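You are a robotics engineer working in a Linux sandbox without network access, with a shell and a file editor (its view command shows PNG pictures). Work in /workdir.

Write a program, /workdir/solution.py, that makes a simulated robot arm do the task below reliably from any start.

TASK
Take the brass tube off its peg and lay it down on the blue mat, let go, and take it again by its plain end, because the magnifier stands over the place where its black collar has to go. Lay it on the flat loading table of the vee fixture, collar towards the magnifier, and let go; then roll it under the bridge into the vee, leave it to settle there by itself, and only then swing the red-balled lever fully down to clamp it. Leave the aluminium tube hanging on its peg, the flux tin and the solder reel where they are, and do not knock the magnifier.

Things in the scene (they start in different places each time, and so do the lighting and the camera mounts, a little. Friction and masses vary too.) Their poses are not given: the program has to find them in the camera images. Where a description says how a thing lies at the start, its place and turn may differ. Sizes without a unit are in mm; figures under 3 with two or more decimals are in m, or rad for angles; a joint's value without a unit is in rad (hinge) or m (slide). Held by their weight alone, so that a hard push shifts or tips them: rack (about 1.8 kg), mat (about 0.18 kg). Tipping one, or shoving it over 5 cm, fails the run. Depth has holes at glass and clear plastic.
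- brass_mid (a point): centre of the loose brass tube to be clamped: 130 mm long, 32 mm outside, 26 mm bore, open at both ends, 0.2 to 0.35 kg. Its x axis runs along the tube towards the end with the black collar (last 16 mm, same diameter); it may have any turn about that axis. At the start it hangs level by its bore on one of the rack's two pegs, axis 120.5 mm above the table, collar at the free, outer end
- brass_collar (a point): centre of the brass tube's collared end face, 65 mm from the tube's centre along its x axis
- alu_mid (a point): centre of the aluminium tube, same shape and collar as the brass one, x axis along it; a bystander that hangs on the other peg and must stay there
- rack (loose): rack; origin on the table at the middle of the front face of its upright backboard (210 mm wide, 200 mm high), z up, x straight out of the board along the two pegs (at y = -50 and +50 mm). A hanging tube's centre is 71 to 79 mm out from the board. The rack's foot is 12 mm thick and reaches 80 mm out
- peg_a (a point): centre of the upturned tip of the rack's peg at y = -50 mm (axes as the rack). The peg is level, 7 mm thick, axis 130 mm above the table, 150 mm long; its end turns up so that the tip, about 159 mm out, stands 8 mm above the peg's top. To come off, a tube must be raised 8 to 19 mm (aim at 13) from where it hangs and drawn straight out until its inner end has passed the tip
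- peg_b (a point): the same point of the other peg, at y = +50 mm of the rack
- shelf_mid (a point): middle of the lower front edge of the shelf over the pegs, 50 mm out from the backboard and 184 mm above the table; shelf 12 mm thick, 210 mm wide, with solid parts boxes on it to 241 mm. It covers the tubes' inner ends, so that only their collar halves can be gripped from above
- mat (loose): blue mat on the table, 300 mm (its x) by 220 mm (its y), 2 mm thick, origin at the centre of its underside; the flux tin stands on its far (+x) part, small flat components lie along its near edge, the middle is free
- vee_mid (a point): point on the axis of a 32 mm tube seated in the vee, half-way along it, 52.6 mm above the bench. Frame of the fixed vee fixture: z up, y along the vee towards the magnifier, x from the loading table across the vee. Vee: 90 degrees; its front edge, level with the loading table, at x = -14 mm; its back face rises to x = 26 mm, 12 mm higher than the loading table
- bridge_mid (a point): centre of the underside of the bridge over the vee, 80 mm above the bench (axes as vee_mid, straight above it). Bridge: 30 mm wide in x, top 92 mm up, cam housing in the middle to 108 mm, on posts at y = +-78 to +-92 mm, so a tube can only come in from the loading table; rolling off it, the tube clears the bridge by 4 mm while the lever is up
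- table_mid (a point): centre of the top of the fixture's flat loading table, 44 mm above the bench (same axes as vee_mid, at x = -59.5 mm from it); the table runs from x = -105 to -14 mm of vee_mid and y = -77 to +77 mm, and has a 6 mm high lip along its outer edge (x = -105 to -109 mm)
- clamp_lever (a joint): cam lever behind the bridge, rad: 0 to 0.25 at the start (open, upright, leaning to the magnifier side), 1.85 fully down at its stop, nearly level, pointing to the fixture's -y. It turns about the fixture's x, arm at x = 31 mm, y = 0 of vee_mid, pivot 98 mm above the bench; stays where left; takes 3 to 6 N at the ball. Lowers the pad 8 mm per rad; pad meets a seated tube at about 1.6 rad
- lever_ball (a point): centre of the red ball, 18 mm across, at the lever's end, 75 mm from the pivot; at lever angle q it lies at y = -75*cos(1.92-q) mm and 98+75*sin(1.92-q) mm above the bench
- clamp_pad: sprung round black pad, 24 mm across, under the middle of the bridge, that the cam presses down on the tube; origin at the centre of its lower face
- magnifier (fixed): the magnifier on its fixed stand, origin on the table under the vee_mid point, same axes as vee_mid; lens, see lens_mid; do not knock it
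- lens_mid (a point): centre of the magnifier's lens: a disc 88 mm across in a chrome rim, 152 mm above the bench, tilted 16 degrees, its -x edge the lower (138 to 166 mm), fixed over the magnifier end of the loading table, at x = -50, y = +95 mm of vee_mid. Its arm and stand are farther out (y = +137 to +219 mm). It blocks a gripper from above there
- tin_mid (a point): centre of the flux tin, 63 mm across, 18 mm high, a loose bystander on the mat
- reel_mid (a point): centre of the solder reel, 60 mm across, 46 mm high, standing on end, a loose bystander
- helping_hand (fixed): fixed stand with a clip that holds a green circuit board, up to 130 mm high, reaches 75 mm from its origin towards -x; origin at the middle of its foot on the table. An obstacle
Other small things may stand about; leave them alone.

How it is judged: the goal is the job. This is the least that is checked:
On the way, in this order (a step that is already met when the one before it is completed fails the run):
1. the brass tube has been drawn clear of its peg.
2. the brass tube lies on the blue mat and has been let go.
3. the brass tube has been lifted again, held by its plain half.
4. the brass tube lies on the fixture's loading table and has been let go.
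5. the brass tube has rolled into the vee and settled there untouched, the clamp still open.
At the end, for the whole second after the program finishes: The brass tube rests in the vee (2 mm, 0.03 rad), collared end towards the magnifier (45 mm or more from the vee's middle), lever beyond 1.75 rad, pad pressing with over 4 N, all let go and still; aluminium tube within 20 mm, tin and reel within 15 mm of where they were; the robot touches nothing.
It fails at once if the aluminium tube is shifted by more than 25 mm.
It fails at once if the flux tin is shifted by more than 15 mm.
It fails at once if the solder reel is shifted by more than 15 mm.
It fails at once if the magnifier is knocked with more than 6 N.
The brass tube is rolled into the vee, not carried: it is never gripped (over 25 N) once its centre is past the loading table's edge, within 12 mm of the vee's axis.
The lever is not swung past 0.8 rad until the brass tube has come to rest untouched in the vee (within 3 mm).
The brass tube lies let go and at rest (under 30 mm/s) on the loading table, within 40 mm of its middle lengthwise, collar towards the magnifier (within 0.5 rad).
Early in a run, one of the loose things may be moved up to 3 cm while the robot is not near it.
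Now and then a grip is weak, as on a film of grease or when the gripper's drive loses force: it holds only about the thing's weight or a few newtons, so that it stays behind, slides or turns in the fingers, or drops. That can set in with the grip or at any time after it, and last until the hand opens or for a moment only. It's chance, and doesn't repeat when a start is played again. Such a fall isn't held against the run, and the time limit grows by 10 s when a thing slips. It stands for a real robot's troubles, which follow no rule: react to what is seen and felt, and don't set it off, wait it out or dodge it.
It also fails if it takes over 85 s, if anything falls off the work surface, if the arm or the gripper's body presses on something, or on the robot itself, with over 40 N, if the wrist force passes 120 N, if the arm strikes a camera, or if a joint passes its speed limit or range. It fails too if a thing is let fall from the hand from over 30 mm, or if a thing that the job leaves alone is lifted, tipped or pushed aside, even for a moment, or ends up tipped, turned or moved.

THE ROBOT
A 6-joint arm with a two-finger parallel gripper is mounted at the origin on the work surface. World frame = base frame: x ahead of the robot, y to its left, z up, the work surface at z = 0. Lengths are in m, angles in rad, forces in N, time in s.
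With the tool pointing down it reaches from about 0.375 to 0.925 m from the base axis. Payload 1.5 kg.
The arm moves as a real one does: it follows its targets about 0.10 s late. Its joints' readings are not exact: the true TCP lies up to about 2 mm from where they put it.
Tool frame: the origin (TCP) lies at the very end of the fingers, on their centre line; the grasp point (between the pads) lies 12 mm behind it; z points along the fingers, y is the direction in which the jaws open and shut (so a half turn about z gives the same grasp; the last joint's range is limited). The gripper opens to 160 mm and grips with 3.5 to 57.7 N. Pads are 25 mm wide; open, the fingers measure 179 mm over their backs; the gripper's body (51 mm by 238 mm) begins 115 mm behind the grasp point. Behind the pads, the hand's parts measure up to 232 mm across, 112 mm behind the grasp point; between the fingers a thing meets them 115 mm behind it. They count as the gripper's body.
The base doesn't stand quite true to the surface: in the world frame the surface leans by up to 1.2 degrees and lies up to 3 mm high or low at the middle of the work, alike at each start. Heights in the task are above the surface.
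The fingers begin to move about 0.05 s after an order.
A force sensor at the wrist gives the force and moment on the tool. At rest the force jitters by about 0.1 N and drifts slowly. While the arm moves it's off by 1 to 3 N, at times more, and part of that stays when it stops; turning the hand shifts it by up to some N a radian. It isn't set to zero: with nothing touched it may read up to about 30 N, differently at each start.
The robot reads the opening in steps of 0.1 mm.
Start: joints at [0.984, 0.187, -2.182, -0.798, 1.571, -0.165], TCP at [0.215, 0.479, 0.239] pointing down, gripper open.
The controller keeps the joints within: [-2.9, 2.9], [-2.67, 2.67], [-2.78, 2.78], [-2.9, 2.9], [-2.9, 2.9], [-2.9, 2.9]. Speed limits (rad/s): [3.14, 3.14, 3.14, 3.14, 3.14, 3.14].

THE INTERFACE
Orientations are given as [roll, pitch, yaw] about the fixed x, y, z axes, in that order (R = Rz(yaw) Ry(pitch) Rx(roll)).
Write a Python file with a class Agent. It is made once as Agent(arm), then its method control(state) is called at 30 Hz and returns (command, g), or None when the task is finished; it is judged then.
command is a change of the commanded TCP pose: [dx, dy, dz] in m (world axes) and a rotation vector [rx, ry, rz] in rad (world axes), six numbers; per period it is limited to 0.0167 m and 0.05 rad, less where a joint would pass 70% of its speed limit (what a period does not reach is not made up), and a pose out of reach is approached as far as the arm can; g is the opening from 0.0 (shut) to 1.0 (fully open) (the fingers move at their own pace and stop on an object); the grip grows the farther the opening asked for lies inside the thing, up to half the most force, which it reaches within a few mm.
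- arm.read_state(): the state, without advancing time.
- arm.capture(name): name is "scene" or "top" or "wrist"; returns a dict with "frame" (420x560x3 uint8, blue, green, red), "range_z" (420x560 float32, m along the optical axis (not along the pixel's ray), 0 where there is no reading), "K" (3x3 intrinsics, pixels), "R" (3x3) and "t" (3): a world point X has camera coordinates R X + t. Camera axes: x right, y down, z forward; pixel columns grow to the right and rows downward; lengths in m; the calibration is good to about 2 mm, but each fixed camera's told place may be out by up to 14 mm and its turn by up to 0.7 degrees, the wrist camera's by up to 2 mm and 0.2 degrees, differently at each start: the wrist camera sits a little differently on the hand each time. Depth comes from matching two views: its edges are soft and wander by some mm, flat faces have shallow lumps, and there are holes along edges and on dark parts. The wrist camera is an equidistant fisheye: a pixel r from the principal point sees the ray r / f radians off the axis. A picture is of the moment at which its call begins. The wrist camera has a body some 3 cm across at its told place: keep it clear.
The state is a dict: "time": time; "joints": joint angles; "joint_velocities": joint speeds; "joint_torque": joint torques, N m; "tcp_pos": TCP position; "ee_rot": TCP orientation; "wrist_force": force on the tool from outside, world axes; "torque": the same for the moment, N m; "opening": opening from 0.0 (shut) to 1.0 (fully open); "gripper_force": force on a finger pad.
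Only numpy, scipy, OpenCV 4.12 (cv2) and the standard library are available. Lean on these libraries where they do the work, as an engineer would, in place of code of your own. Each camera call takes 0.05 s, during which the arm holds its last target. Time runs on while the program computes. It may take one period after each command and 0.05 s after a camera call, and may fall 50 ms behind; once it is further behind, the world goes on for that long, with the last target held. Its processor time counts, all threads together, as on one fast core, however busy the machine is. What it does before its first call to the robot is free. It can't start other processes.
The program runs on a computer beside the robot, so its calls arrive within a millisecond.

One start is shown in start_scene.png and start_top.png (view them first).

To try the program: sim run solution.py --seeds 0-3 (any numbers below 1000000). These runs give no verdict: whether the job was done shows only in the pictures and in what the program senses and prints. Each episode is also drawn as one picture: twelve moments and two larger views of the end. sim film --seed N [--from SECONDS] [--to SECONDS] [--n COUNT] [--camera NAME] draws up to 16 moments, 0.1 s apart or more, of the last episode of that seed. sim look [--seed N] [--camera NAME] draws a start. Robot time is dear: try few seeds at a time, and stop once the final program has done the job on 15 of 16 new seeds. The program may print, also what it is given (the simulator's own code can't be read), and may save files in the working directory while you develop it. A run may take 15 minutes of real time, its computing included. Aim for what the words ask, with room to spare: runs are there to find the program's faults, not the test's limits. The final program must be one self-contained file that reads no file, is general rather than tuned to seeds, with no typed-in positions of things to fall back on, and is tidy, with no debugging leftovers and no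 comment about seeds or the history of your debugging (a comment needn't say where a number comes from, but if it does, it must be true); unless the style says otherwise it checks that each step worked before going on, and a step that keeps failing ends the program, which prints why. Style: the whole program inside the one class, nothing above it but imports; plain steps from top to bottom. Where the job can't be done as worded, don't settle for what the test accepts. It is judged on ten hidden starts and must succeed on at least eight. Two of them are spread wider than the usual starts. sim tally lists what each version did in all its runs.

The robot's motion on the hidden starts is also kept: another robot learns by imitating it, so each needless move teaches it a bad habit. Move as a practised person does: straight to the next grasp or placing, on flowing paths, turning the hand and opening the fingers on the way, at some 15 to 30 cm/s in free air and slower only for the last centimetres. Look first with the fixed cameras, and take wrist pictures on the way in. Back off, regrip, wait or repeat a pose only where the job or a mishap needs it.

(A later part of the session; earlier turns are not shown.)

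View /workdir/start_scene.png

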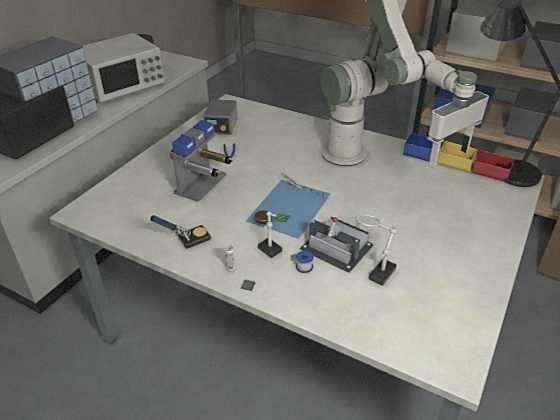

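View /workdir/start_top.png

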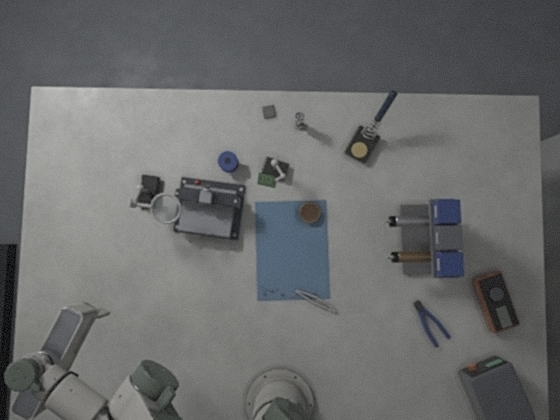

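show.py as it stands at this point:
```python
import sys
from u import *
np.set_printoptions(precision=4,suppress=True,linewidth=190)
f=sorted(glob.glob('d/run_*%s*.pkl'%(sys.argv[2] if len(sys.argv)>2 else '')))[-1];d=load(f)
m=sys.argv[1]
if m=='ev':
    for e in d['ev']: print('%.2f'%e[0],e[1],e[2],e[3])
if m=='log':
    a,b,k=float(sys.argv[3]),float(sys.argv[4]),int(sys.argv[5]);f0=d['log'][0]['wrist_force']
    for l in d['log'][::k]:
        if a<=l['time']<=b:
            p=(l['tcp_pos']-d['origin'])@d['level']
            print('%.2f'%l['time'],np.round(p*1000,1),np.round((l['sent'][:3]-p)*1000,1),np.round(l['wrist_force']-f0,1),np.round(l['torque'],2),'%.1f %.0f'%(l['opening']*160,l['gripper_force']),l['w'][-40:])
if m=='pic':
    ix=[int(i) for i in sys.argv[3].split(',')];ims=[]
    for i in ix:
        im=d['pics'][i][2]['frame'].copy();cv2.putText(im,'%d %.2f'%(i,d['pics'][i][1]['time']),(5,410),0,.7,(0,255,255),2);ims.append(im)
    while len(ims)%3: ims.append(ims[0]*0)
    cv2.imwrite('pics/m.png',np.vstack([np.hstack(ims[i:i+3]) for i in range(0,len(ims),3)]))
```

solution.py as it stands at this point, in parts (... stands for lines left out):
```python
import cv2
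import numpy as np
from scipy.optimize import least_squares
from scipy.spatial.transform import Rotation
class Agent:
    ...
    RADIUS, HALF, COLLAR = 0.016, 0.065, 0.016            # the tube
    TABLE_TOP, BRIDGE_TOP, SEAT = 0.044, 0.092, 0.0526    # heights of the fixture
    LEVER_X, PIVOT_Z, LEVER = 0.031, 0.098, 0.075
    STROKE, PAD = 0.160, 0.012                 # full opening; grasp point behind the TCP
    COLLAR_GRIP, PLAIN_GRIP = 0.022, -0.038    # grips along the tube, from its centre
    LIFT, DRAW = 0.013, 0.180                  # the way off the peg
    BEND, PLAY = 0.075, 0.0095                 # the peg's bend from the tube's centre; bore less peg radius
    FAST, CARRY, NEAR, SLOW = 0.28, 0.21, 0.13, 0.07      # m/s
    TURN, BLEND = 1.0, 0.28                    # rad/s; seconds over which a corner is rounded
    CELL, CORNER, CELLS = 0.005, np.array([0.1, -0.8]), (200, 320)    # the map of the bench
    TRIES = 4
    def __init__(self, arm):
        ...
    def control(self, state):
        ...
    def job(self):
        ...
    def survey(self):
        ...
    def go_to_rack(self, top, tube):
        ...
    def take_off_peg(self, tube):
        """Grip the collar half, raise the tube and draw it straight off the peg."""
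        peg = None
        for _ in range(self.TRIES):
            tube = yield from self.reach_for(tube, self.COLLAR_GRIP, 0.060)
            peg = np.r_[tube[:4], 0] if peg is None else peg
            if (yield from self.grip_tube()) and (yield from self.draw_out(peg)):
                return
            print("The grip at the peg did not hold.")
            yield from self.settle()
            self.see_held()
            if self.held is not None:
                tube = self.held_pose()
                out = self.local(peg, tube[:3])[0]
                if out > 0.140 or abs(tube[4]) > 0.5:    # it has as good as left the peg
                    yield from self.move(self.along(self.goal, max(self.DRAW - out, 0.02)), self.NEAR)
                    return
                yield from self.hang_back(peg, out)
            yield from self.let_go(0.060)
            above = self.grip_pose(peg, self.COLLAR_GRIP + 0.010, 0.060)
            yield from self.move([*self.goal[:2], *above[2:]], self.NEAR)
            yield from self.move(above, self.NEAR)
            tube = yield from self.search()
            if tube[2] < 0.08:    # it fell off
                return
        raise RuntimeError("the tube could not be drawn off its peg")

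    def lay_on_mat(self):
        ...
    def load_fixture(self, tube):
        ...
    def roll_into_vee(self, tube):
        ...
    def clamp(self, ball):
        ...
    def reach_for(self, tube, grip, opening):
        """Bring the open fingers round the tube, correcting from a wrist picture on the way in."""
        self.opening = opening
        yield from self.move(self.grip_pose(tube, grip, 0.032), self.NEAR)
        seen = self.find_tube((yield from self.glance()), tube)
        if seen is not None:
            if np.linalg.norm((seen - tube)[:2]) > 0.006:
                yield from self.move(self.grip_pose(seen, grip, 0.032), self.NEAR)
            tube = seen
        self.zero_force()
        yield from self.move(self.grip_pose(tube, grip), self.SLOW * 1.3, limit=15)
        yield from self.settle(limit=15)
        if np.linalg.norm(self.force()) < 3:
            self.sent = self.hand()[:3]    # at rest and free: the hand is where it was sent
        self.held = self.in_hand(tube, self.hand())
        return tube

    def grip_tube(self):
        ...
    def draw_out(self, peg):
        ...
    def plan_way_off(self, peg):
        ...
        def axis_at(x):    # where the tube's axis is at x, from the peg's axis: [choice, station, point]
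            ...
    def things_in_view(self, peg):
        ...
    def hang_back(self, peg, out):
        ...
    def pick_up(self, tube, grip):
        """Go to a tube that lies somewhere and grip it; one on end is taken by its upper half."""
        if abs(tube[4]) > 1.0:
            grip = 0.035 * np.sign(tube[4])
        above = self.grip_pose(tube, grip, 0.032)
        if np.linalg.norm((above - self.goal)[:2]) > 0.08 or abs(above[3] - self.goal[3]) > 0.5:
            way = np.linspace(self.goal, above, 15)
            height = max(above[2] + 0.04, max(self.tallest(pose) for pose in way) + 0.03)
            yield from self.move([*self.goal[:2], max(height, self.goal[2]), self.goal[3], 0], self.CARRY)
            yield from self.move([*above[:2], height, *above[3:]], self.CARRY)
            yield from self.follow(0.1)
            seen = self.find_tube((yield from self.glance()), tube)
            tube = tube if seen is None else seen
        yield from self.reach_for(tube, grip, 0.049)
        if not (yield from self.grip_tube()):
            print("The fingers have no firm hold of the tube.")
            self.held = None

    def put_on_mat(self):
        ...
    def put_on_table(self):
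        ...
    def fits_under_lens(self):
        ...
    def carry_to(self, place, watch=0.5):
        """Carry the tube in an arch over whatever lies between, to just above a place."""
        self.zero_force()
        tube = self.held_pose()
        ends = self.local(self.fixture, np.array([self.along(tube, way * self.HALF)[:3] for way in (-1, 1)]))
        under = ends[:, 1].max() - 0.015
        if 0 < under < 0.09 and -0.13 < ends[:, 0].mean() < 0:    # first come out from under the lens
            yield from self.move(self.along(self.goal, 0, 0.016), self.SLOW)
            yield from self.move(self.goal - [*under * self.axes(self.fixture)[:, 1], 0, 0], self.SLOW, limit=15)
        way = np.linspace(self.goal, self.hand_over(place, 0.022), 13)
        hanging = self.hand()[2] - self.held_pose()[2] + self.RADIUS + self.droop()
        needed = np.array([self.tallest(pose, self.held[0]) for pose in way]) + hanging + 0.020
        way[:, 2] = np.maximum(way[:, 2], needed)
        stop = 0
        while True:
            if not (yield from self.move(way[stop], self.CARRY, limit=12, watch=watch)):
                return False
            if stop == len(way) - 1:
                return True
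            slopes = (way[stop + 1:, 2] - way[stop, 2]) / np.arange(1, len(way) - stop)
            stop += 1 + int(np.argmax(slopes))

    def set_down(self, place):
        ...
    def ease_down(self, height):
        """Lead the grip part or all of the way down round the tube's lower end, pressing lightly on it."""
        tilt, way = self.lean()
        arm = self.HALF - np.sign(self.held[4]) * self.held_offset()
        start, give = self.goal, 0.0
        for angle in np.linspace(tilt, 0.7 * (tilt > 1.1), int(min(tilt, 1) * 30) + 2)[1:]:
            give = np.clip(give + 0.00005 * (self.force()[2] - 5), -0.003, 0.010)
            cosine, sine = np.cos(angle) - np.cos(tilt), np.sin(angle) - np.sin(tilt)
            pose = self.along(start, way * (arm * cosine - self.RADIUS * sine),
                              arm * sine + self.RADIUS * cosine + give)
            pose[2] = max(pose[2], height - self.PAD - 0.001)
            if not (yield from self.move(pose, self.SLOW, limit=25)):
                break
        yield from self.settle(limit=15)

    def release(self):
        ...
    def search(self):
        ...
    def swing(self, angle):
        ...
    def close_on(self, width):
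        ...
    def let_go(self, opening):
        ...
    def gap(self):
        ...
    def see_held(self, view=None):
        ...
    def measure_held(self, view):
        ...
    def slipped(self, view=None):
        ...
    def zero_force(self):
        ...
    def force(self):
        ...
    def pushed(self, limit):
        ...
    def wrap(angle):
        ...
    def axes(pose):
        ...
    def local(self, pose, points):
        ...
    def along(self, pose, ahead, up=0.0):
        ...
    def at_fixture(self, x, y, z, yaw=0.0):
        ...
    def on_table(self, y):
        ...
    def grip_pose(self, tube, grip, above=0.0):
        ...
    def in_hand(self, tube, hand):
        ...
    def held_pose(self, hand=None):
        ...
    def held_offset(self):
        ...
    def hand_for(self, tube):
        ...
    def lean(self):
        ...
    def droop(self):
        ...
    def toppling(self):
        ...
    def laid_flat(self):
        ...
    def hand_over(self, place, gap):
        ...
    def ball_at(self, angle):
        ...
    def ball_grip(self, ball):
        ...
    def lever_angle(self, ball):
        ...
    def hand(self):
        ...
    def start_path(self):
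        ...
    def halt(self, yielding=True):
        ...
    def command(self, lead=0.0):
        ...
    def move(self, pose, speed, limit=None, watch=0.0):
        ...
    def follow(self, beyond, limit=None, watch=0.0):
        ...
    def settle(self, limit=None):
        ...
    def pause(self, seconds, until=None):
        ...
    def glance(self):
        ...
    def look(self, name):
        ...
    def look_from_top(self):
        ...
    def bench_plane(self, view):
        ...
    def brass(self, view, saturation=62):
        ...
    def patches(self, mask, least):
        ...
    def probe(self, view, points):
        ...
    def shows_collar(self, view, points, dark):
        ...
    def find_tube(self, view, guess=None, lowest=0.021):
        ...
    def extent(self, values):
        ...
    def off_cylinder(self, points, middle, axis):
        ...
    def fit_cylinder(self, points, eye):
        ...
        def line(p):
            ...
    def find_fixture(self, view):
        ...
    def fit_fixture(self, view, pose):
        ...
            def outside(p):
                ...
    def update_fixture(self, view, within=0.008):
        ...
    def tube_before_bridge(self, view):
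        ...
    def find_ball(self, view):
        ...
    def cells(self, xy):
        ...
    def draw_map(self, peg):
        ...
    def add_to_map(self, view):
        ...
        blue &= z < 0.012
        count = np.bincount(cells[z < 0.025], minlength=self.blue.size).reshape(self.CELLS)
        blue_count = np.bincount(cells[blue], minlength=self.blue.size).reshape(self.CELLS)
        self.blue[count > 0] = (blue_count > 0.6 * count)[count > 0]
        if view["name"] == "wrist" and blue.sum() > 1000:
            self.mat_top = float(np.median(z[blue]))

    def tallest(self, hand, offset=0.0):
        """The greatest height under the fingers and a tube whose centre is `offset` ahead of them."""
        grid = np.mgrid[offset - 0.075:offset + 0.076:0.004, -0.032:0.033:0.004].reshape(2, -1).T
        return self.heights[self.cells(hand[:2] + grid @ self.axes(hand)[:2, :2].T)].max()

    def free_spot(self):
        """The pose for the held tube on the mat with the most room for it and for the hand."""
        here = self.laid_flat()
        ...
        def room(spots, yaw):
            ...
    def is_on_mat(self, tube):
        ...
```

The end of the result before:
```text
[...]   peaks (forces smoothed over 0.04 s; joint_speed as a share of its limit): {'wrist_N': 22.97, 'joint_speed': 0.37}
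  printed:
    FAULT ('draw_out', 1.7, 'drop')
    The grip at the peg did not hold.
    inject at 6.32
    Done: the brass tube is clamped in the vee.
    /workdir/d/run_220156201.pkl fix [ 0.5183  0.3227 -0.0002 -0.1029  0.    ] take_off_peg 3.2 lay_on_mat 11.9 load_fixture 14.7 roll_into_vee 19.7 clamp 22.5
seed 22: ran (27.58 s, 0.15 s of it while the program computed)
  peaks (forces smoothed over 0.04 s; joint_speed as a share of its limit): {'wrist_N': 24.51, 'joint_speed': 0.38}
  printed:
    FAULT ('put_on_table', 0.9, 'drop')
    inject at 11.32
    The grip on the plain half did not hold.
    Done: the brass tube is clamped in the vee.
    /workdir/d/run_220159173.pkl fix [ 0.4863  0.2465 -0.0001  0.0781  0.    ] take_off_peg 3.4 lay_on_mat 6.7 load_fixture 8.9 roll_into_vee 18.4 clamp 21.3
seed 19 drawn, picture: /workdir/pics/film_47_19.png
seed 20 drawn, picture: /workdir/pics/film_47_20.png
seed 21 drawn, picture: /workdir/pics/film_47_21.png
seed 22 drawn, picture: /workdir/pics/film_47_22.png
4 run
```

```bash
cd /workdir; python3 show.py ev 167407 | sed -n '8,50p'; python3 show.py ev 156201 | sed -n '4,22p'; sim film --seed 20 --from 6 --to 21 --n 16
```

View /workdir/pics/film_47_20.png

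```text
4.94 5 measure_held [-0.0219 -0.0001  0.0104  0.0066  0.0039]
5.49 6 find_tube [ 0.5908 -0.3064  0.1315  1.5887  0.0065]
5.49 6 measure_held [-0.0225  0.      0.0089  0.005   0.007 ]
6.01 7 find_tube [ 0.5904 -0.2741  0.1331  1.586   0.003 ]
6.01 7 measure_held [-0.0222 -0.0001  0.0088  0.0067  0.009 ]
6.53 8 find_tube [ 0.5894 -0.2074  0.1334  1.5806 -0.0007]
6.53 8 measure_held [-0.0222 -0.0001  0.0089  0.0032  0.008 ]
6.74 9 find_tube [ 0.5891 -0.1803  0.1316  1.5802  0.083 ]
6.74 9 measure_held [-0.0222 -0.0001  0.0067  0.0035  0.0936]
6.74 9 halt [ 0.5885 -0.1427  0.1243  1.5784 -0.0086]
7.19 10 find_tube [ 0.5887 -0.1653  0.132   1.5805  0.065 ]
7.19 10 measure_held [-0.0223  0.      0.0071  0.0021  0.0747]
7.47 11 find_tube [ 0.5888 -0.1617  0.1317  1.579   0.0613]
7.47 11 measure_held [-0.0223 -0.0001  0.0071  0.0042  0.0717]
7.47 11 free_spot [ 0.4425 -0.1075  0.0177  1.6168  0.    ]
7.66 12 find_tube [ 0.5869 -0.1395  0.1223  1.5773  0.4116]
7.66 12 measure_held [-0.02    0.     -0.0012  0.0006  0.4194]
7.66 12 halt [ 0.5882 -0.1081  0.1318  1.5784 -0.0086]
8.11 13 find_tube [ 0.5876 -0.0986  0.1121 -1.5677  1.4859]
8.11 13 measure_held [ 0.0094  0.     -0.0195  0.0004  1.6643]
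8.11 13 free_spot [ 0.4425 -0.0975  0.0177  1.617   0.    ]
8.32 14 find_tube [ 0.5855 -0.0987  0.1136 -1.4149  1.4806]
8.32 14 measure_held [ 0.0092  0.0004 -0.0186 -0.0133  1.667 ]
8.51 15 find_tube [ 0.5863 -0.0992  0.1359 -1.5701  1.4867]
8.51 15 measure_held [ 0.0093  0.     -0.0197  0.0005  1.6624]
8.72 16 find_tube [ 0.5872 -0.0994  0.1825 -1.7482  1.4894]
8.72 16 measure_held [ 0.0092 -0.0003 -0.0199  0.0149  1.6597]
8.94 17 find_tube [ 0.5784 -0.1057  0.2193 -1.6826  1.4918]
8.94 17 measure_held [ 0.0092 -0.0001 -0.0195  0.0098  1.6588]
9.16 18 find_tube None
9.16 18 measure_held [ 0.      0.     -0.0201  0.      1.5708]
9.16 18 halt [ 0.522  -0.1483  0.2458  1.5963 -0.0046]
9.61 19 find_tube None
9.61 19 measure_held [ 0.      0.     -0.0201  0.      1.5708]
9.61 19 free_spot [ 0.4425 -0.0975  0.0177  1.6255  0.    ]
9.82 20 find_tube None
9.82 20 measure_held [ 0.      0.     -0.0201  0.      1.5708]
9.97 21 find_tube None
9.97 21 measure_held [ 0.      0.     -0.0201  0.      1.5708]
11.88 21 halt [ 0.4478 -0.1793  0.0877  1.6255  0.    ]
11.93 22 find_tube None
11.93 22 measure_held [ 0.      0.     -0.0201  0.      1.5708]
13.57 23 find_tube None
1.55 2 fit_fixture [ 0.5164  0.3239 -0.0001 -0.102   0.    ]
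3.23 3 find_tube [ 0.5837 -0.2762  0.1194  1.4121  0.0043]
3.55 4 find_tube [ 0.5836 -0.277   0.1194  1.4113  0.0058]
4.67 5 find_tube [ 0.5838 -0.2771  0.1194  1.4119  0.0068]
4.67 5 measure_held [-0.0218 -0.0002  0.0105  0.0008  0.0069]
5.22 6 find_tube [ 0.584  -0.2769  0.1294  1.4137  0.0798]
5.22 6 measure_held [-0.0217 -0.0003  0.0079  0.0023  0.0799]
5.30 7 find_tube [ 0.5839 -0.2767  0.1299  1.4129  0.0812]
5.30 7 measure_held [-0.0215 -0.0002  0.0079  0.0016  0.0812]
5.35 8 find_tube [ 0.5836 -0.2765  0.1295  1.4169  0.0815]
5.35 8 measure_held [-0.0215 -0.0003  0.0079  0.0056  0.081 ]
7.07 9 find_tube [ 0.5834 -0.2778  0.1195  1.411   0.0038]
7.42 10 find_tube [ 0.5834 -0.2777  0.1195  1.413   0.0062]
7.63 11 find_tube [ 0.5834 -0.2775  0.1195  1.4091  0.0065]
8.75 12 find_tube [ 0.5839 -0.2778  0.1193  1.4134  0.0038]
8.75 12 measure_held [-0.0218 -0.0003  0.0104  0.0049  0.0045]
9.30 13 find_tube [ 0.5843 -0.2769  0.1322  1.4148  0.0112]
9.30 13 measure_held [-0.0217 -0.0003  0.0102  0.0055  0.0112]
9.82 14 find_tube [ 0.5864 -0.2606  0.1307  1.3945  0.0611]
picture: /workdir/pics/part_1_20.png
```

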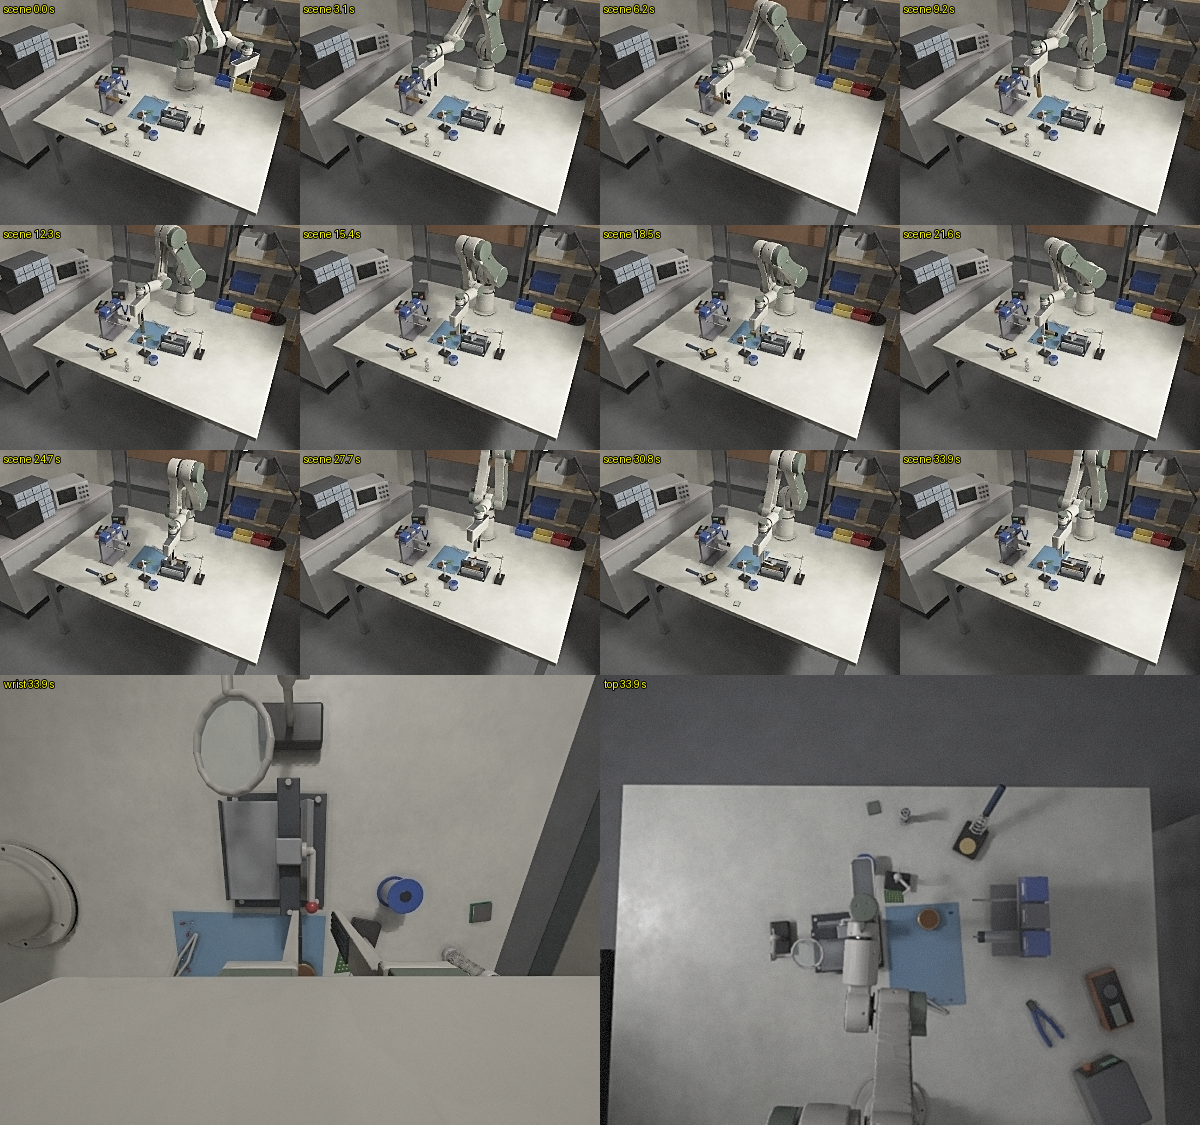

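```bash
cd /workdir; python3 show.py ev 167407 | sed -n '50,66p'; python3 show.py log 167407 11.6 15 4; python3 show.py pic 167407 17,22,23,24,25,26
```

View /workdir/pics/m.png

```text
13.57 23 find_tube None
13.57 23 measure_held [ 0.      0.     -0.0201  0.      1.5708]
15.26 24 find_tube [ 0.4393 -0.0289  0.043   1.6309  0.4551]
15.26 24 measure_held [-0.0092 -0.0001  0.0033  0.0047  0.4548]
16.24 25 find_tube [ 0.4398 -0.0214  0.0195  1.6334  0.059 ]
16.24 25 measure_held [-0.0162 -0.0002  0.0137  0.0075  0.0607]
17.06 26 find_tube [ 0.4403 -0.0215  0.0196  1.6328  0.0595]
17.21 27 find_tube [ 0.4403 -0.0214  0.0197  1.6347  0.0589]
18.26 28 find_tube [ 0.4413 -0.0215  0.0197  1.6382  0.059 ]
18.26 28 measure_held [0.0004 0.     0.0099 0.004  0.0596]
18.26 28 free_spot [ 0.4425 -0.0975  0.0177  1.6465  0.    ]
18.88 29 find_tube [ 0.4423 -0.026   0.0832  1.6459  0.0587]
18.88 29 measure_held [0.0005 0.0001 0.01   0.0059 0.06  ]
18.99 30 find_tube [ 0.4422 -0.0411  0.0844  1.6479  0.0548]
18.99 30 measure_held [0.0002 0.0001 0.0099 0.007  0.0581]
20.32 30 halt [ 0.4438 -0.0991  0.0083  1.6395  0.    ]
20.38 31 find_tube [ 0.4437 -0.099   0.0183  1.64    0.0376]
11.71 [ 448.2 -179.8   91.6] [-1.2  1.4 -4. ] [ 0.3  0.  -2.4] [-0.05 -0.09  0.01] 32.0 5 y_on_mat/put_on_mat/set_down/move/follow
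11.84 [ 447.4 -179.3   88.2] [-0.5  1.  -3.5] [-0.4  0.5 -3.2] [-0.04 -0.06 -0.  ] 32.0 5 on_mat/put_on_mat/set_down/settle/follow
12.03 [ 448.5 -179.6   87. ] [-0.8  2.6  0.9] [-0.4 -0.3  1.8] [ 0.04 -0.29  0.01] 32.0 4 ut_on_mat/set_down/ease_down/move/follow
12.16 [ 447.6 -176.9   87.7] [-0.3  6.4  1. ] [ 0.6 -0.5 -3. ] [-0.11 -0.14 -0.01] 32.0 5 ut_on_mat/set_down/ease_down/move/follow
12.29 [ 446.7 -169.4   87.9] [0.1 8.2 1. ] [-0.2 -0.7 -2.7] [-0.06 -0.05 -0.  ] 32.0 5 ut_on_mat/set_down/ease_down/move/follow
12.43 [ 446.6 -160.1   88.6] [-0.3  8.  -0.7] [-0.2 -0.1 -3. ] [-0.05 -0.08 -0.  ] 32.0 5 ut_on_mat/set_down/ease_down/move/follow
12.56 [ 446.6 -151.2   88.4] [-0.9  8.1 -2.7] [-0.8  0.2 -3. ] [-0.05 -0.1   0.01] 32.0 5 ut_on_mat/set_down/ease_down/move/follow
12.69 [ 446.9 -142.9   86.7] [-1.6  8.6 -4.1] [-1.1 -0.7  2.9] [-0.    0.18  0.  ] 32.0 5 ut_on_mat/set_down/ease_down/move/follow
12.82 [ 448.3 -136.1   85.1] [-3.5 10.4 -6.3] [-0.2 -1.4  8.5] [-0.28  0.07  0.01] 32.0 5 ut_on_mat/set_down/ease_down/move/follow
12.96 [ 447.8 -127.2   81. ] [-3.4  9.9 -6.2] [-0.4 -1.1  9.1] [-0.18  0.03  0.  ] 32.0 5 ut_on_mat/set_down/ease_down/move/follow
13.09 [ 447.4 -118.2   76.8] [-3.4  9.2 -6.1] [-0.9  0.7  9.3] [ 0.03  0.04 -0.  ] 32.0 5 _on_mat/set_down/ease_down/settle/follow
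13.22 [ 446.9 -109.2   72.5] [-3.3  6.8 -5.3] [-1.2  0.7  8.3] [0.3  0.04 0.01] 32.0 5 _on_mat/set_down/ease_down/settle/follow
13.36 [ 446.3 -102.1   68.6] [-2.9  2.5 -3.2] [-0.7  2.4  7. ] [ 0.46 -0.11  0.02] 32.0 5 _on_mat/set_down/ease_down/settle/follow
13.49 [444.5 -99.4  65.7] [-1.1 -0.1 -0.4] [-0.2  0.9  1.5] [ 0.14 -0.16  0.02] 32.0 5 _on_mat/set_down/ease_down/settle/follow
13.68 [443.9 -99.5  65.4] [-0.6  2.4  0.2] [-0.   0.2  1.1] [ 0.   -0.25  0.03] 32.0 5 ut_on_mat/set_down/ease_down/move/follow
13.81 [442.6 -97.2  64.9] [0.3 6.6 1.1] [ 0.1 -0.7 -1.7] [-0.2  -0.09  0.01] 32.0 5 ut_on_mat/set_down/ease_down/move/follow
13.94 [441.9 -89.8  65.4] [0.5 8.5 0.8] [-0.9  0.  -2.8] [-0.06 -0.07  0.01] 32.0 5 ut_on_mat/set_down/ease_down/move/follow
14.07 [441.8 -80.2  65.8] [ 0.1  8.1 -0.7] [-0.4 -0.5 -3.8] [ 0.01 -0.04  0.01] 32.0 5 ut_on_mat/set_down/ease_down/move/follow
14.21 [442.1 -71.2  65.4] [-0.6  8.1 -2.4] [-0.3 -0.7 -2.5] [-0.   -0.05  0.  ] 32.0 5 ut_on_mat/set_down/ease_down/move/follow
14.34 [442.  -62.5  63.3] [-1.1  8.2 -3.4] [ 0.6  0.3 -0.8] [-0.15 -0.11  0.02] 32.0 5 ut_on_mat/set_down/ease_down/move/follow
14.47 [441.1 -53.7  59.6] [-0.6  7.9 -3.4] [ 0.7 -0.1 -0.4] [-0.15 -0.1   0.01] 32.0 5 ut_on_mat/set_down/ease_down/move/follow
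14.61 [440.4 -45.1  55.6] [-0.4  7.6 -3.6] [-0.3 -0.1 -1.4] [-0.15 -0.08  0.  ] 32.0 5 ut_on_mat/set_down/ease_down/move/follow
14.74 [439.9 -36.8  51.3] [-0.4  7.3 -4.1] [ 0.2 -0.3 -0.7] [-0.14 -0.07  0.01] 32.0 5 _on_mat/set_down/ease_down/settle/follow
14.88 [439.6 -28.8  46.5] [-0.3  5.8 -3.9] [-0.9 -0.5 -1.4] [-0.13 -0.08 -0.  ] 32.0 5 _on_mat/set_down/ease_down/settle/follow
```

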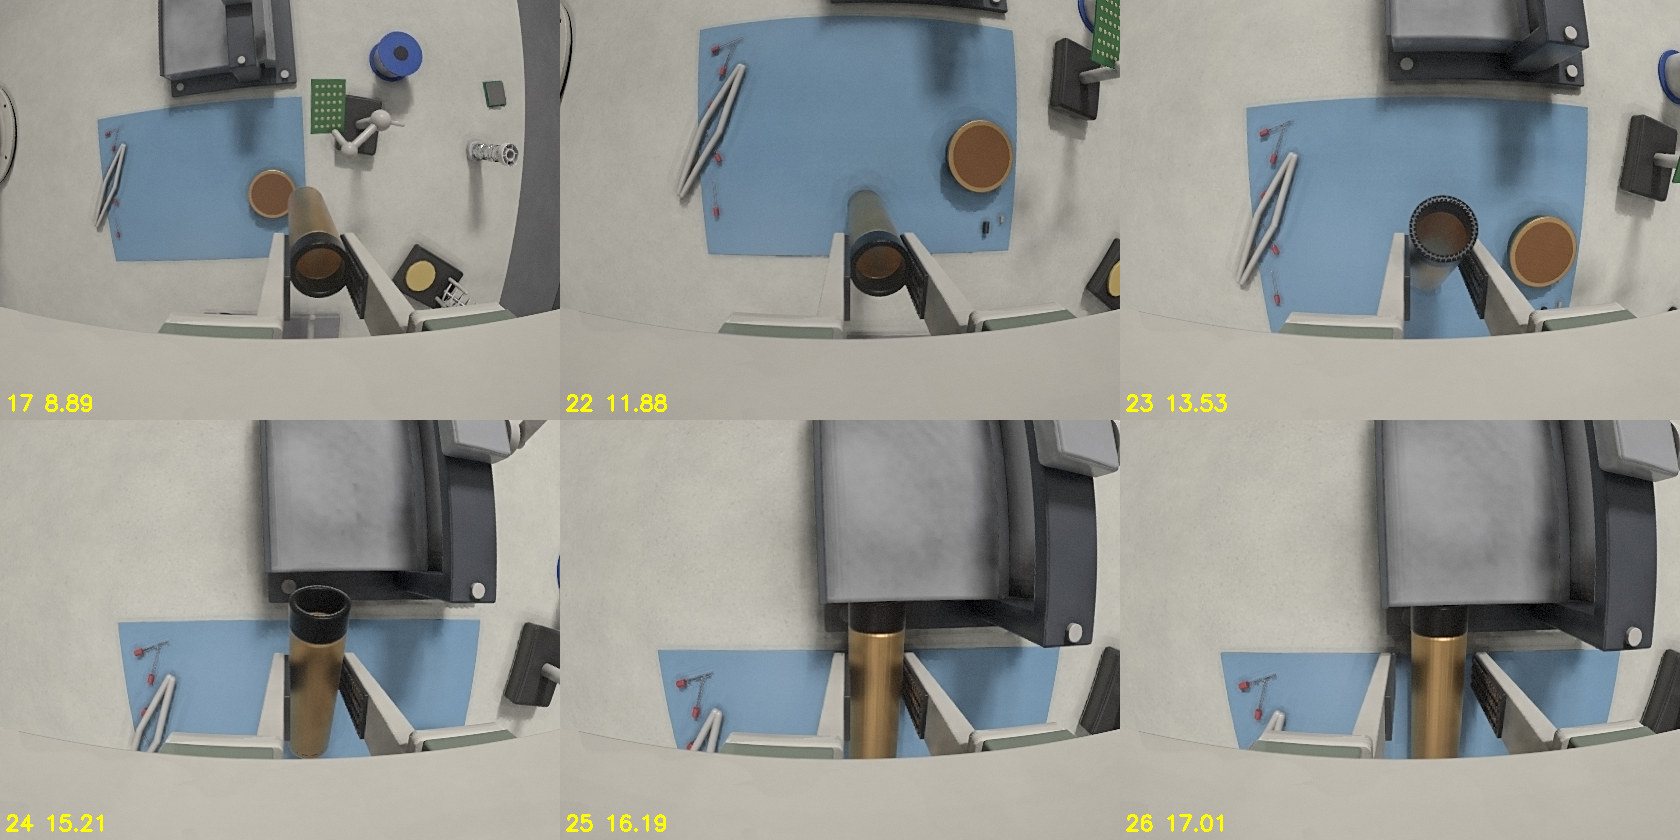

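```bash
cd /workdir; cat > e11.py <<'E'
exec(open('ed.py').read())
rep('np.linspace(tilt, 0.7 * (tilt > 1.1), int(min(tilt, 1) * 30) + 2)','np.linspace(tilt, 0, int(tilt * 30) + 2)')
rep('Lead the grip part or all of the way down round','Lead the grip down round')
rep('start, give = self.goal, 0.0','start, give = self.goal, -0.001')
rep('''    def tallest(self, hand, offset=0.0):
        """The greatest height under the fingers and a tube whose centre is `offset` ahead of them."""
        grid = np.mgrid[offset - 0.075:offset + 0.076:0.004,''','''    def tallest(self, hand):
        """The greatest height under the fingers and the tube in them, if there is one."""
        middle, half = 0.0, 0.03
        if self.held is not None:
            middle, half = self.held[0], max(self.HALF * abs(np.cos(self.held[4])) + 0.012, 0.035)
        grid = np.mgrid[middle - half:middle + half:0.004,''')
rep('self.tallest(pose, self.held[0])','self.tallest(pose)')
rep('''                yield from self.hang_back(peg, out)
            yield from self.let_go(0.060)
''','''                yield from self.hang_back(peg, out)
            yield from self.let_go(0.060)
            tube = self.find_tube(self.look("wrist"), peg)
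            if tube is not None and np.linalg.norm((self.grip_pose(tube, self.COLLAR_GRIP) - self.goal)[:3]) < 0.012:
                continue    # it hangs between the fingers
''')
rep('''        yield from self.move(self.grip_pose(tube, grip, 0.032), self.NEAR)
        seen = self.find_tube((yield from self.glance()), tube)
        if seen is not None:
            if np.linalg.norm((seen - tube)[:2]) > 0.006:
                yield from self.move(self.grip_pose(seen, grip, 0.032), self.NEAR)
            tube = seen
''','''        if np.linalg.norm((self.grip_pose(tube, grip) - self.goal)[:3]) > 0.012:
            yield from self.move(self.grip_pose(tube, grip, 0.032), self.NEAR)
            seen = self.find_tube((yield from self.glance()), tube)
            if seen is not None and np.linalg.norm((seen - tube)[:2]) > 0.006:
                yield from self.move(self.grip_pose(seen, grip, 0.032), self.NEAR)
            tube = tube if seen is None else seen
''')
open('solution.py','w').write(s)
E
python3 e11.py; cat solution.py | sed -n 1,470p; awk 'length>120' solution.py; wc -l solution.py
```

```text
import cv2
import numpy as np
from scipy.optimize import least_squares
from scipy.spatial.transform import Rotation


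class Agent:
    """Moves the brass tube from its peg, by way of the mat, into the vee and clamps it.

    Lengths are in metres in the bench frame: the world frame levelled onto the surface.
    A pose is [x, y, z, yaw, pitch] of an x axis: for the hand the axis across the pads
    (towards the wrist camera), for the tube its own axis (towards the collar).
    The steps are generators that yield one command per control period; see job().
    """

    RADIUS, HALF, COLLAR = 0.016, 0.065, 0.016            # the tube
    TABLE_TOP, BRIDGE_TOP, SEAT = 0.044, 0.092, 0.0526    # heights of the fixture
    LEVER_X, PIVOT_Z, LEVER = 0.031, 0.098, 0.075
    STROKE, PAD = 0.160, 0.012                 # full opening; grasp point behind the TCP
    COLLAR_GRIP, PLAIN_GRIP = 0.022, -0.038    # grips along the tube, from its centre
    LIFT, DRAW = 0.013, 0.180                  # the way off the peg
    BEND, PLAY = 0.075, 0.0095                 # the peg's bend from the tube's centre; bore less peg radius
    FAST, CARRY, NEAR, SLOW = 0.28, 0.21, 0.13, 0.07      # m/s
    TURN, BLEND = 1.0, 0.28                    # rad/s; seconds over which a corner is rounded
    CELL, CORNER, CELLS = 0.005, np.array([0.1, -0.8]), (200, 320)    # the map of the bench
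    TRIES = 4

    def __init__(self, arm):
        self.arm = arm
        self.rays = {}
        self.level, self.origin = np.eye(3), np.zeros(3)
        self.heights = np.zeros(self.CELLS, np.float32)
        self.blue = np.zeros(self.CELLS, np.uint8)
        self.mat_top = 0.002
        self.top_shift = np.zeros(3)    # the top camera's error, as the wrist camera finds it
        self.opening = self.STROKE
        self.held = None                # the tube's pose in the hand
        self.forces = []
        self.way_off = np.zeros((0, 5))
        self.steps = self.job()

    def control(self, state):
        self.state = state
        self.forces = self.forces[-3:] + [state["wrist_force"]]
        try:
            return next(self.steps, None)
        except RuntimeError as reason:
            print(f"Stopped: {reason}.")
            return None

    # ------------------------------------------------------------------ the job

    def job(self):
        top, tube = self.survey()
        tube = yield from self.go_to_rack(top, tube)
        yield from self.take_off_peg(tube)
        tube = yield from self.lay_on_mat()
        tube = yield from self.load_fixture(tube)
        ball = yield from self.roll_into_vee(tube)
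        yield from self.clamp(ball)
        print("Done: the brass tube is clamped in the vee.")

    def survey(self):
        """Level the frame on the bench, then find the fixture and the tube from the top."""
        self.level, self.origin = self.bench_plane(self.look("wrist"))
        for _ in range(self.TRIES):
            top = self.look_from_top()
            self.fixture = self.find_fixture(top)
            tube = self.find_tube(top, lowest=0.10)
            if self.fixture is not None and tube is not None:
                self.start_path()
                return top, np.r_[tube[:4], 0]
        raise RuntimeError("the top camera does not show the fixture and the brass tube")

    def go_to_rack(self, top, tube):
        """Cross to the rack; on the way the wrist camera measures the fixture, mat and tube."""
        self.opening = 0.060
        from_top = self.fixture
        passing = [from_top[0] - 0.11, max(from_top[1] - 0.21, tube[1] + 0.17), self.goal[2],
                   (self.goal[3] + 2 * tube[3]) / 3, 0]
        yield from self.move(passing, self.FAST)
        first = yield from self.glance()
        self.update_fixture(first, within=0.04)
        self.top_shift[:2] = (self.fixture - from_top)[:2]
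        expected = tube + [*self.top_shift, 0, 0]
        yield from self.move(self.grip_pose(expected, self.COLLAR_GRIP + 0.060, 0.095), self.FAST)
        yield from self.move(self.grip_pose(expected, self.COLLAR_GRIP + 0.018, 0.068), self.NEAR)
        second = yield from self.glance()
        self.unmapped = top, tube, [first, second]
        seen = self.find_tube(second, expected)
        return expected if seen is None else seen

    def take_off_peg(self, tube):
        """Grip the collar half, raise the tube and draw it straight off the peg."""
        peg = None
        for _ in range(self.TRIES):
            tube = yield from self.reach_for(tube, self.COLLAR_GRIP, 0.060)
            peg = np.r_[tube[:4], 0] if peg is None else peg
            if (yield from self.grip_tube()) and (yield from self.draw_out(peg)):
                return
            print("The grip at the peg did not hold.")
            yield from self.settle()
            self.see_held()
            if self.held is not None:
                tube = self.held_pose()
                out = self.local(peg, tube[:3])[0]
                if out > 0.140 or abs(tube[4]) > 0.5:    # it has as good as left the peg
                    yield from self.move(self.along(self.goal, max(self.DRAW - out, 0.02)), self.NEAR)
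                    return
                yield from self.hang_back(peg, out)
            yield from self.let_go(0.060)
            tube = self.find_tube(self.look("wrist"), peg)
            if tube is not None and np.linalg.norm((self.grip_pose(tube, self.COLLAR_GRIP) - self.goal)[:3]) < 0.012:
                continue    # it hangs between the fingers
            above = self.grip_pose(peg, self.COLLAR_GRIP + 0.010, 0.060)
            yield from self.move([*self.goal[:2], *above[2:]], self.NEAR)
            yield from self.move(above, self.NEAR)
            tube = yield from self.search()
            if tube[2] < 0.08:    # it fell off
                return
        raise RuntimeError("the tube could not be drawn off its peg")

    def lay_on_mat(self):
        """Lay the tube on a free part of the mat and let go; returns where it lies."""
        if self.held is not None:
            view = yield from self.glance()
            self.see_held(view)
            self.add_to_map(view)
        for _ in range(self.TRIES):
            yield from self.put_on_mat()
            tube = yield from self.release()
            if self.is_on_mat(tube):
                return tube
            print("The tube does not lie on the mat.")
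            yield from self.pick_up(tube, 0.0)
        raise RuntimeError("the tube could not be laid on the mat")

    def load_fixture(self, tube):
        """Take the tube by its plain half and lay it on the loading table; returns where it lies."""
        for _ in range(self.TRIES + 1):
            yield from self.pick_up(tube, self.PLAIN_GRIP)
            if self.held is not None and not (yield from self.put_on_table()):
                print("The grip on the plain half did not hold.")
                yield from self.put_on_mat()
            tube = yield from self.release()
            x, y, z = self.local(self.fixture, tube[:3])
            skew = self.wrap(tube[3] - self.fixture[3] - np.pi / 2)
            if -0.095 < x < -0.020 and abs(y) < 0.010 and abs(skew) < 0.10 \
                    and abs(z - self.TABLE_TOP - self.RADIUS) < 0.006:
                return tube
        raise RuntimeError("the tube could not be laid square on the loading table")

    def roll_into_vee(self, tube):
        """Push the tube at its middle with the shut fingers until it rolls off the table.

        The hand is turned so that its body passes beside the lever's ball; a corner of the
        fingers then leads. Returns the ball's place once the tube is seen to lie seated.
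        """
        turn, lead, side = np.pi / 2 - 0.5, 0.0143, 0.0064
        x, y, _ = self.local(self.fixture, tube[:3])
        for attempt in range(self.TRIES):
            behind = x - self.RADIUS - lead - 0.008
            yield from self.move(self.at_fixture(behind, y - side, 0.089, turn), self.NEAR)
            self.opening = 0.001
            yield from self.move(self.at_fixture(behind, y - side, 0.055, turn), self.NEAR)
            yield from self.follow(0.08)
            self.zero_force()
            end = -0.010 + 0.002 * attempt - self.RADIUS - lead
            yield from self.move(self.at_fixture(end, y - side, 0.055, turn), self.SLOW, limit=15)
            yield from self.follow(0.15, limit=15)
            yield from self.move(self.at_fixture(-0.060, y - side, 0.10, turn), self.NEAR)
            self.opening = 0.040
            yield from self.move(self.at_fixture(-0.055, 0.0, 0.195, np.pi / 2), self.NEAR)
            view = yield from self.glance()
            self.update_fixture(view)
            x = self.tube_before_bridge(view)
            if x > -0.008:
                return self.find_ball(view)
            print("The tube has not rolled into the vee.")
        raise RuntimeError("the tube does not settle in the vee")

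    def clamp(self, ball):
        """Take the lever by its ball and swing it down to its stop."""
        for _ in range(self.TRIES):
            self.opening = 0.040
            ball = (ball + self.ball_at(self.lever_angle(ball))) / 2
            above = self.along(self.ball_grip(ball), 0, 0.032)
            if above[2] > self.goal[2] + 0.015:
                yield from self.move([*self.goal[:2], *above[2:]], self.NEAR)
            yield from self.move(above, self.CARRY)
            yield from self.move(self.ball_grip(ball), self.SLOW)
            yield from self.settle()
            self.zero_force()
            if (yield from self.close_on(0.017)):
                yield from self.swing(self.lever_angle(ball))
            yield from self.let_go(0.032)
            yield from self.move(self.along(self.goal, 0, 0.065), self.NEAR)
            yield from self.settle()
            ball = self.find_ball(self.look("wrist"))
            if self.lever_angle(ball) > 1.79:
                return
            print("The lever is not fully down.")
        raise RuntimeError("the lever could not be swung fully down")

    # ------------------------------------------------------------------ parts of the steps

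    def reach_for(self, tube, grip, opening):
        """Bring the open fingers round the tube, correcting from a wrist picture on the way in."""
        self.opening = opening
        if np.linalg.norm((self.grip_pose(tube, grip) - self.goal)[:3]) > 0.012:
            yield from self.move(self.grip_pose(tube, grip, 0.032), self.NEAR)
            seen = self.find_tube((yield from self.glance()), tube)
            if seen is not None and np.linalg.norm((seen - tube)[:2]) > 0.006:
                yield from self.move(self.grip_pose(seen, grip, 0.032), self.NEAR)
            tube = tube if seen is None else seen
        self.zero_force()
        yield from self.move(self.grip_pose(tube, grip), self.SLOW * 1.3, limit=15)
        yield from self.settle(limit=15)
        if np.linalg.norm(self.force()) < 3:
            self.sent = self.hand()[:3]    # at rest and free: the hand is where it was sent
        self.held = self.in_hand(tube, self.hand())
        return tube

    def grip_tube(self):
        """Shut the fingers on the tube and see how it sits in them."""
        gripped = yield from self.close_on(2 * self.RADIUS)
        self.see_held()
        self.zero_force()
        return gripped and self.held is not None

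    def draw_out(self, peg):
        """Raise the gripped tube and draw it along the peg; False if it slips or catches."""
        yield from self.move(self.along(self.goal, 0, peg[2] + self.LIFT - self.held_pose()[2]), self.SLOW)
        if self.unmapped:
            yield from self.draw_map(peg)
        self.way_off, tight = self.plan_way_off(peg)
        yield from self.follow(self.BLEND)
        if self.slipped():
            return False
        self.zero_force()
        out = self.local(peg, self.held_pose()[:3])[0]
        for pose in self.way_off[self.local(peg, self.way_off[:, :3])[:, 0] > out + 0.005]:
            if not (yield from self.move(self.hand_for(pose), self.SLOW if tight else self.NEAR, limit=6, watch=0.4)):
                return False
        return True

    def plan_way_off(self, peg):
        """The tube's poses on its way off the peg, and whether they leave little room.

        The way is straight unless something tall stands in line with the peg. Then the tube is
        slanted up and aside about the peg's bend, the more the less of it is still threaded.
        """
        things = self.local(peg, self.things_in_view(peg))
        out = np.linspace(0, self.DRAW, 19)
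        choices = np.array([(0, self.LIFT - self.PLAY, 0)] + [
            (side, offset, most) for side in np.linspace(-0.9, 0.9, 7) for offset in (0.004, 0.0055, 0.007, 0.008)
            for most in (0.1, 0.2, 0.3, 0.4)] * bool(len(things)))
        side, offset, most = choices.T[..., None]
        threaded = np.maximum(self.BEND + self.HALF - out, 0.001)
        ramp = np.minimum(out / 0.03, 1)
        slope = np.minimum(most, 2 * offset / threaded) * ramp
        off_peg = offset * ramp + (self.LIFT - self.PLAY) * (1 - ramp)
        sine, cosine = np.sin(side * ramp), np.cos(side * ramp)

        def axis_at(x):    # where the tube's axis is at x, from the peg's axis: [choice, station, point]
            away = off_peg[..., None] + slope[..., None] * (x - self.BEND)
            return away * sine[..., None], away * cosine[..., None]

        y, z = axis_at(np.c_[np.minimum(out - self.HALF, self.BEND), np.tile([self.BEND, self.BEND + 0.009], (19, 1))])
        room = (self.PLAY - np.hypot(y, z - [0, 0, 0.008]))[:, out < 0.16].min((1, 2))
        if len(things):
            y, z = axis_at(things[:, 0])
            ahead, aside, over = things[:, 0] - out[:, None], np.abs(things[:, 1] - y), z + self.PLAY - things[:, 2]
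            tube = np.maximum(np.hypot(aside, np.maximum(over, 0)) - self.RADIUS, ahead - self.HALF - 0.008)
            fingers = np.maximum(np.abs(ahead - self.COLLAR_GRIP) - 0.015, np.maximum(aside - 0.026, over - 0.013))
            room = np.minimum(room, np.minimum(tube, fingers).min((1, 2)) - 0.002)
        best = np.argmax(np.minimum(room, 0.0045) - 0.002 * choices[:, 2] - 0.0003 * np.abs(choices[:, 0]))
        y, z = (value[best, :, 0] for value in axis_at(out[:, None]))
        centres = peg[:3] + np.c_[out, y, z + self.PLAY] @ self.axes(peg).T
        poses = np.c_[centres, peg[3] + np.arctan(slope * sine)[best], np.arctan(slope * cosine)[best]]
        return poses, room[best] < 0.004

    def things_in_view(self, peg):
        """The tops of tall things beyond the peg: close by from the last picture, farther from the map."""
        near = self.view["points"][self.view["good"] & (self.view["points"][..., 2] > 0.10)]
        cells = np.argwhere(self.heights > 0.10)
        far = np.c_[(cells + 0.5) * self.CELL + self.CORNER, self.heights[tuple(cells.T)] + 0.002]
        points = np.r_[near[near[:, 2] < 0.19], far]
        x, y, _ = self.local(peg, points).T
        start = np.r_[np.full(len(points) - len(far), self.BEND + 0.025), np.full(len(far), 0.16)]
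        start = np.maximum(start, self.local(peg, self.held_pose()[:3])[0] + self.HALF + 0.01)
        points = points[(x > start) & (x < self.DRAW + self.HALF + 0.015) & (np.abs(y) < 0.08)]
        points = points[np.argsort(-points[:, 2])]
        return points[np.unique(np.floor(points[:, :2] / 0.004), axis=0, return_index=True)[1]]

    def hang_back(self, peg, out):
        """Slide the held tube back along the peg and lower it until it hangs."""
        for pose in self.way_off[self.local(peg, self.way_off[:, :3])[:, 0] < out - 0.005][::-1]:
            hand = self.hand_for(pose)
            hand[4] = min(hand[4], pose[4] + 0.05)    # the body must not lean into the shelf
            if not (yield from self.move(hand, self.SLOW, limit=6)):
                break
        yield from self.settle(limit=6)
        self.see_held()
        if self.held is not None:
            yield from self.move(self.along(self.goal, 0, min(peg[2] - self.held_pose()[2], 0)), self.SLOW, limit=6)
            yield from self.settle(limit=6)

    def pick_up(self, tube, grip):
        """Go to a tube that lies somewhere and grip it; one on end is taken by its upper half."""
        if abs(tube[4]) > 1.0:
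            grip = 0.035 * np.sign(tube[4])
        above = self.grip_pose(tube, grip, 0.032)
        if np.linalg.norm((above - self.goal)[:2]) > 0.08 or abs(above[3] - self.goal[3]) > 0.5:
            way = np.linspace(self.goal, above, 15)
            height = max(above[2] + 0.04, max(self.tallest(pose) for pose in way) + 0.03)
            yield from self.move([*self.goal[:2], max(height, self.goal[2]), self.goal[3], 0], self.CARRY)
            yield from self.move([*above[:2], height, *above[3:]], self.CARRY)
            yield from self.follow(0.1)
            seen = self.find_tube((yield from self.glance()), tube)
            tube = tube if seen is None else seen
        yield from self.reach_for(tube, grip, 0.049)
        if not (yield from self.grip_tube()):
            print("The fingers have no firm hold of the tube.")
            self.held = None

    def put_on_mat(self):
        """Lay the held tube on the mat; one that has turned in the fingers, on the spot if it can be."""
        for attempt in range(self.TRIES):
            if self.held is None:
                return
            spot = self.free_spot()
            if np.linalg.norm((spot - self.laid_flat())[:2]) < 0.002:
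                break
            if (yield from self.carry_to(spot, watch=0.5 * (attempt < self.TRIES - 1))):
                self.see_held((yield from self.glance()))
                break
            yield from self.settle()
            self.see_held()
        if self.held is not None:
            yield from self.set_down(spot)

    def put_on_table(self):
        """Carry the tube in under the magnifier and lay it down; False if it slips or meets something."""
        if abs(self.held[4]) < 0.3 and (yield from self.carry_to(self.on_table(-0.045))):
            view = yield from self.glance()
            self.see_held(view)
            self.update_fixture(view)
            if self.fits_under_lens() and (
                    yield from self.move(self.hand_over(self.on_table(-0.001), 0.010), self.NEAR, limit=10)):
                view = yield from self.glance()
                self.see_held(view)
                self.update_fixture(view)
                if self.fits_under_lens():
                    yield from self.set_down(self.on_table(-0.001))
                    return True
        yield from self.settle()
        self.see_held()
        return False

    def fits_under_lens(self):
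        """Whether the tube is held so that the hand keeps clear of the lens and the lever."""
        return self.held is not None and abs(self.held[4]) < 0.45 and self.held_offset() > 0.028

    def carry_to(self, place, watch=0.5):
        """Carry the tube in an arch over whatever lies between, to just above a place."""
        self.zero_force()
        tube = self.held_pose()
        ends = self.local(self.fixture, np.array([self.along(tube, way * self.HALF)[:3] for way in (-1, 1)]))
        under = ends[:, 1].max() - 0.015
        if 0 < under < 0.09 and -0.13 < ends[:, 0].mean() < 0:    # first come out from under the lens
            yield from self.move(self.along(self.goal, 0, 0.016), self.SLOW)
            yield from self.move(self.goal - [*under * self.axes(self.fixture)[:, 1], 0, 0], self.SLOW, limit=15)
        way = np.linspace(self.goal, self.hand_over(place, 0.022), 13)
        hanging = self.hand()[2] - self.held_pose()[2] + self.RADIUS + self.droop()
        needed = np.array([self.tallest(pose) for pose in way]) + hanging + 0.020
        way[:, 2] = np.maximum(way[:, 2], needed)
        stop = 0
        while True:
            if not (yield from self.move(way[stop], self.CARRY, limit=12, watch=watch)):
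                return False
            if stop == len(way) - 1:
                return True
            slopes = (way[stop + 1:, 2] - way[stop, 2]) / np.arange(1, len(way) - stop)
            stop += 1 + int(np.argmax(slopes))

    def set_down(self, place):
        """Lower the tube until it is felt to touch; one that hangs askew is eased down flat."""
        above = self.hand_over(place, 0.005)
        above[2] = min(above[2], max(self.goal[2], above[2] - 0.005))
        self.zero_force()
        yield from self.move(above, self.NEAR if self.goal[2] > above[2] + 0.03 else self.SLOW, limit=12)
        yield from self.follow(0.2, limit=12)
        self.zero_force()
        if (yield from self.move(self.hand_over(place, -0.005), 0.022, limit=3.5)):
            yield from self.settle(limit=3.5)
        for _ in range(self.TRIES):
            self.see_held()
            if self.held is None or self.lean()[0] < 0.05:
                return
            yield from self.ease_down(place[2])

    def ease_down(self, height):
        """Lead the grip down round the tube's lower end, pressing lightly on it."""
        tilt, way = self.lean()
        arm = self.HALF - np.sign(self.held[4]) * self.held_offset()
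        start, give = self.goal, -0.001
        for angle in np.linspace(tilt, 0, int(tilt * 30) + 2)[1:]:
            give = np.clip(give + 0.00005 * (self.force()[2] - 5), -0.003, 0.010)
            cosine, sine = np.cos(angle) - np.cos(tilt), np.sin(angle) - np.sin(tilt)
            pose = self.along(start, way * (arm * cosine - self.RADIUS * sine),
                              arm * sine + self.RADIUS * cosine + give)
            pose[2] = max(pose[2], height - self.PAD - 0.001)
            if not (yield from self.move(pose, self.SLOW, limit=25)):
                break
        yield from self.settle(limit=15)

    def release(self):
        """Let go, rise clear and see where the tube has come to lie."""
        expected = None if self.held is None else self.held_pose()
        yield from self.let_go(0.049)
        yield from self.move(self.along(self.goal, 0, 0.036), self.NEAR)
        if expected is not None:
            seen = self.find_tube((yield from self.glance()), expected)
            if seen is not None and np.linalg.norm((seen - expected)[:3]) < 0.008 and abs(seen[4]) < 0.1:
                return seen
        return (yield from self.search())

    def search(self):
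        """Find a tube that has got away, and wait until it lies still."""
        last, misses = None, 0
        for _ in range(25):
            yield from self.settle()
            tube = self.find_tube(self.look("wrist"))
            if tube is None and misses:
                tube = self.find_tube(self.look_from_top())
                tube = None if tube is None else tube + [*self.top_shift, 0, 0]
            if tube is None:
                misses += 1
                if misses == 1:
                    yield from self.move([*self.goal[:2], 0.22, self.goal[3], 0], self.CARRY)
                if misses == 3:    # out of the top camera's way
                    yield from self.move([*self.fixture[:2] + [-0.20, 0.22], 0.24, np.pi / 2, 0], self.FAST)
            elif last is not None and np.linalg.norm((tube - last)[:3]) < 0.003:
                return tube
            last = tube
            yield from self.pause(0.3)
        raise RuntimeError("the brass tube is lost or does not come to rest")

    def swing(self, angle):
        """Lead the ball round the pivot, giving way to sideways force, until the stop is felt."""
        shift = self.goal - self.ball_grip(self.ball_at(angle))
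        while angle < 1.93 and self.gap() > 0.011:
            step, speed, limit = (0.06, 0.10, None) if angle < 1.70 else (0.012, 0.018, 12)
            angle += step
            onward = self.ball_at(angle + 0.001) - self.ball_at(angle)
            onward /= np.linalg.norm(onward)
            sideways = self.force() - (self.force() @ onward) * onward
            shift[:3] += 0.000012 * (sideways - np.clip(sideways, -2, 2))
            if not (yield from self.move(self.ball_grip(self.ball_at(angle)) + shift, speed, limit=limit)):
                return
        if self.gap() > 0.011:
            yield from self.settle(limit=12)
        self.halt()

    # ------------------------------------------------------------------ the grip

    def close_on(self, width):
        self.opening = width - 0.012
        yield from self.pause(0.6, lambda: self.state["gripper_force"] > 22)
1001 solution.py
```

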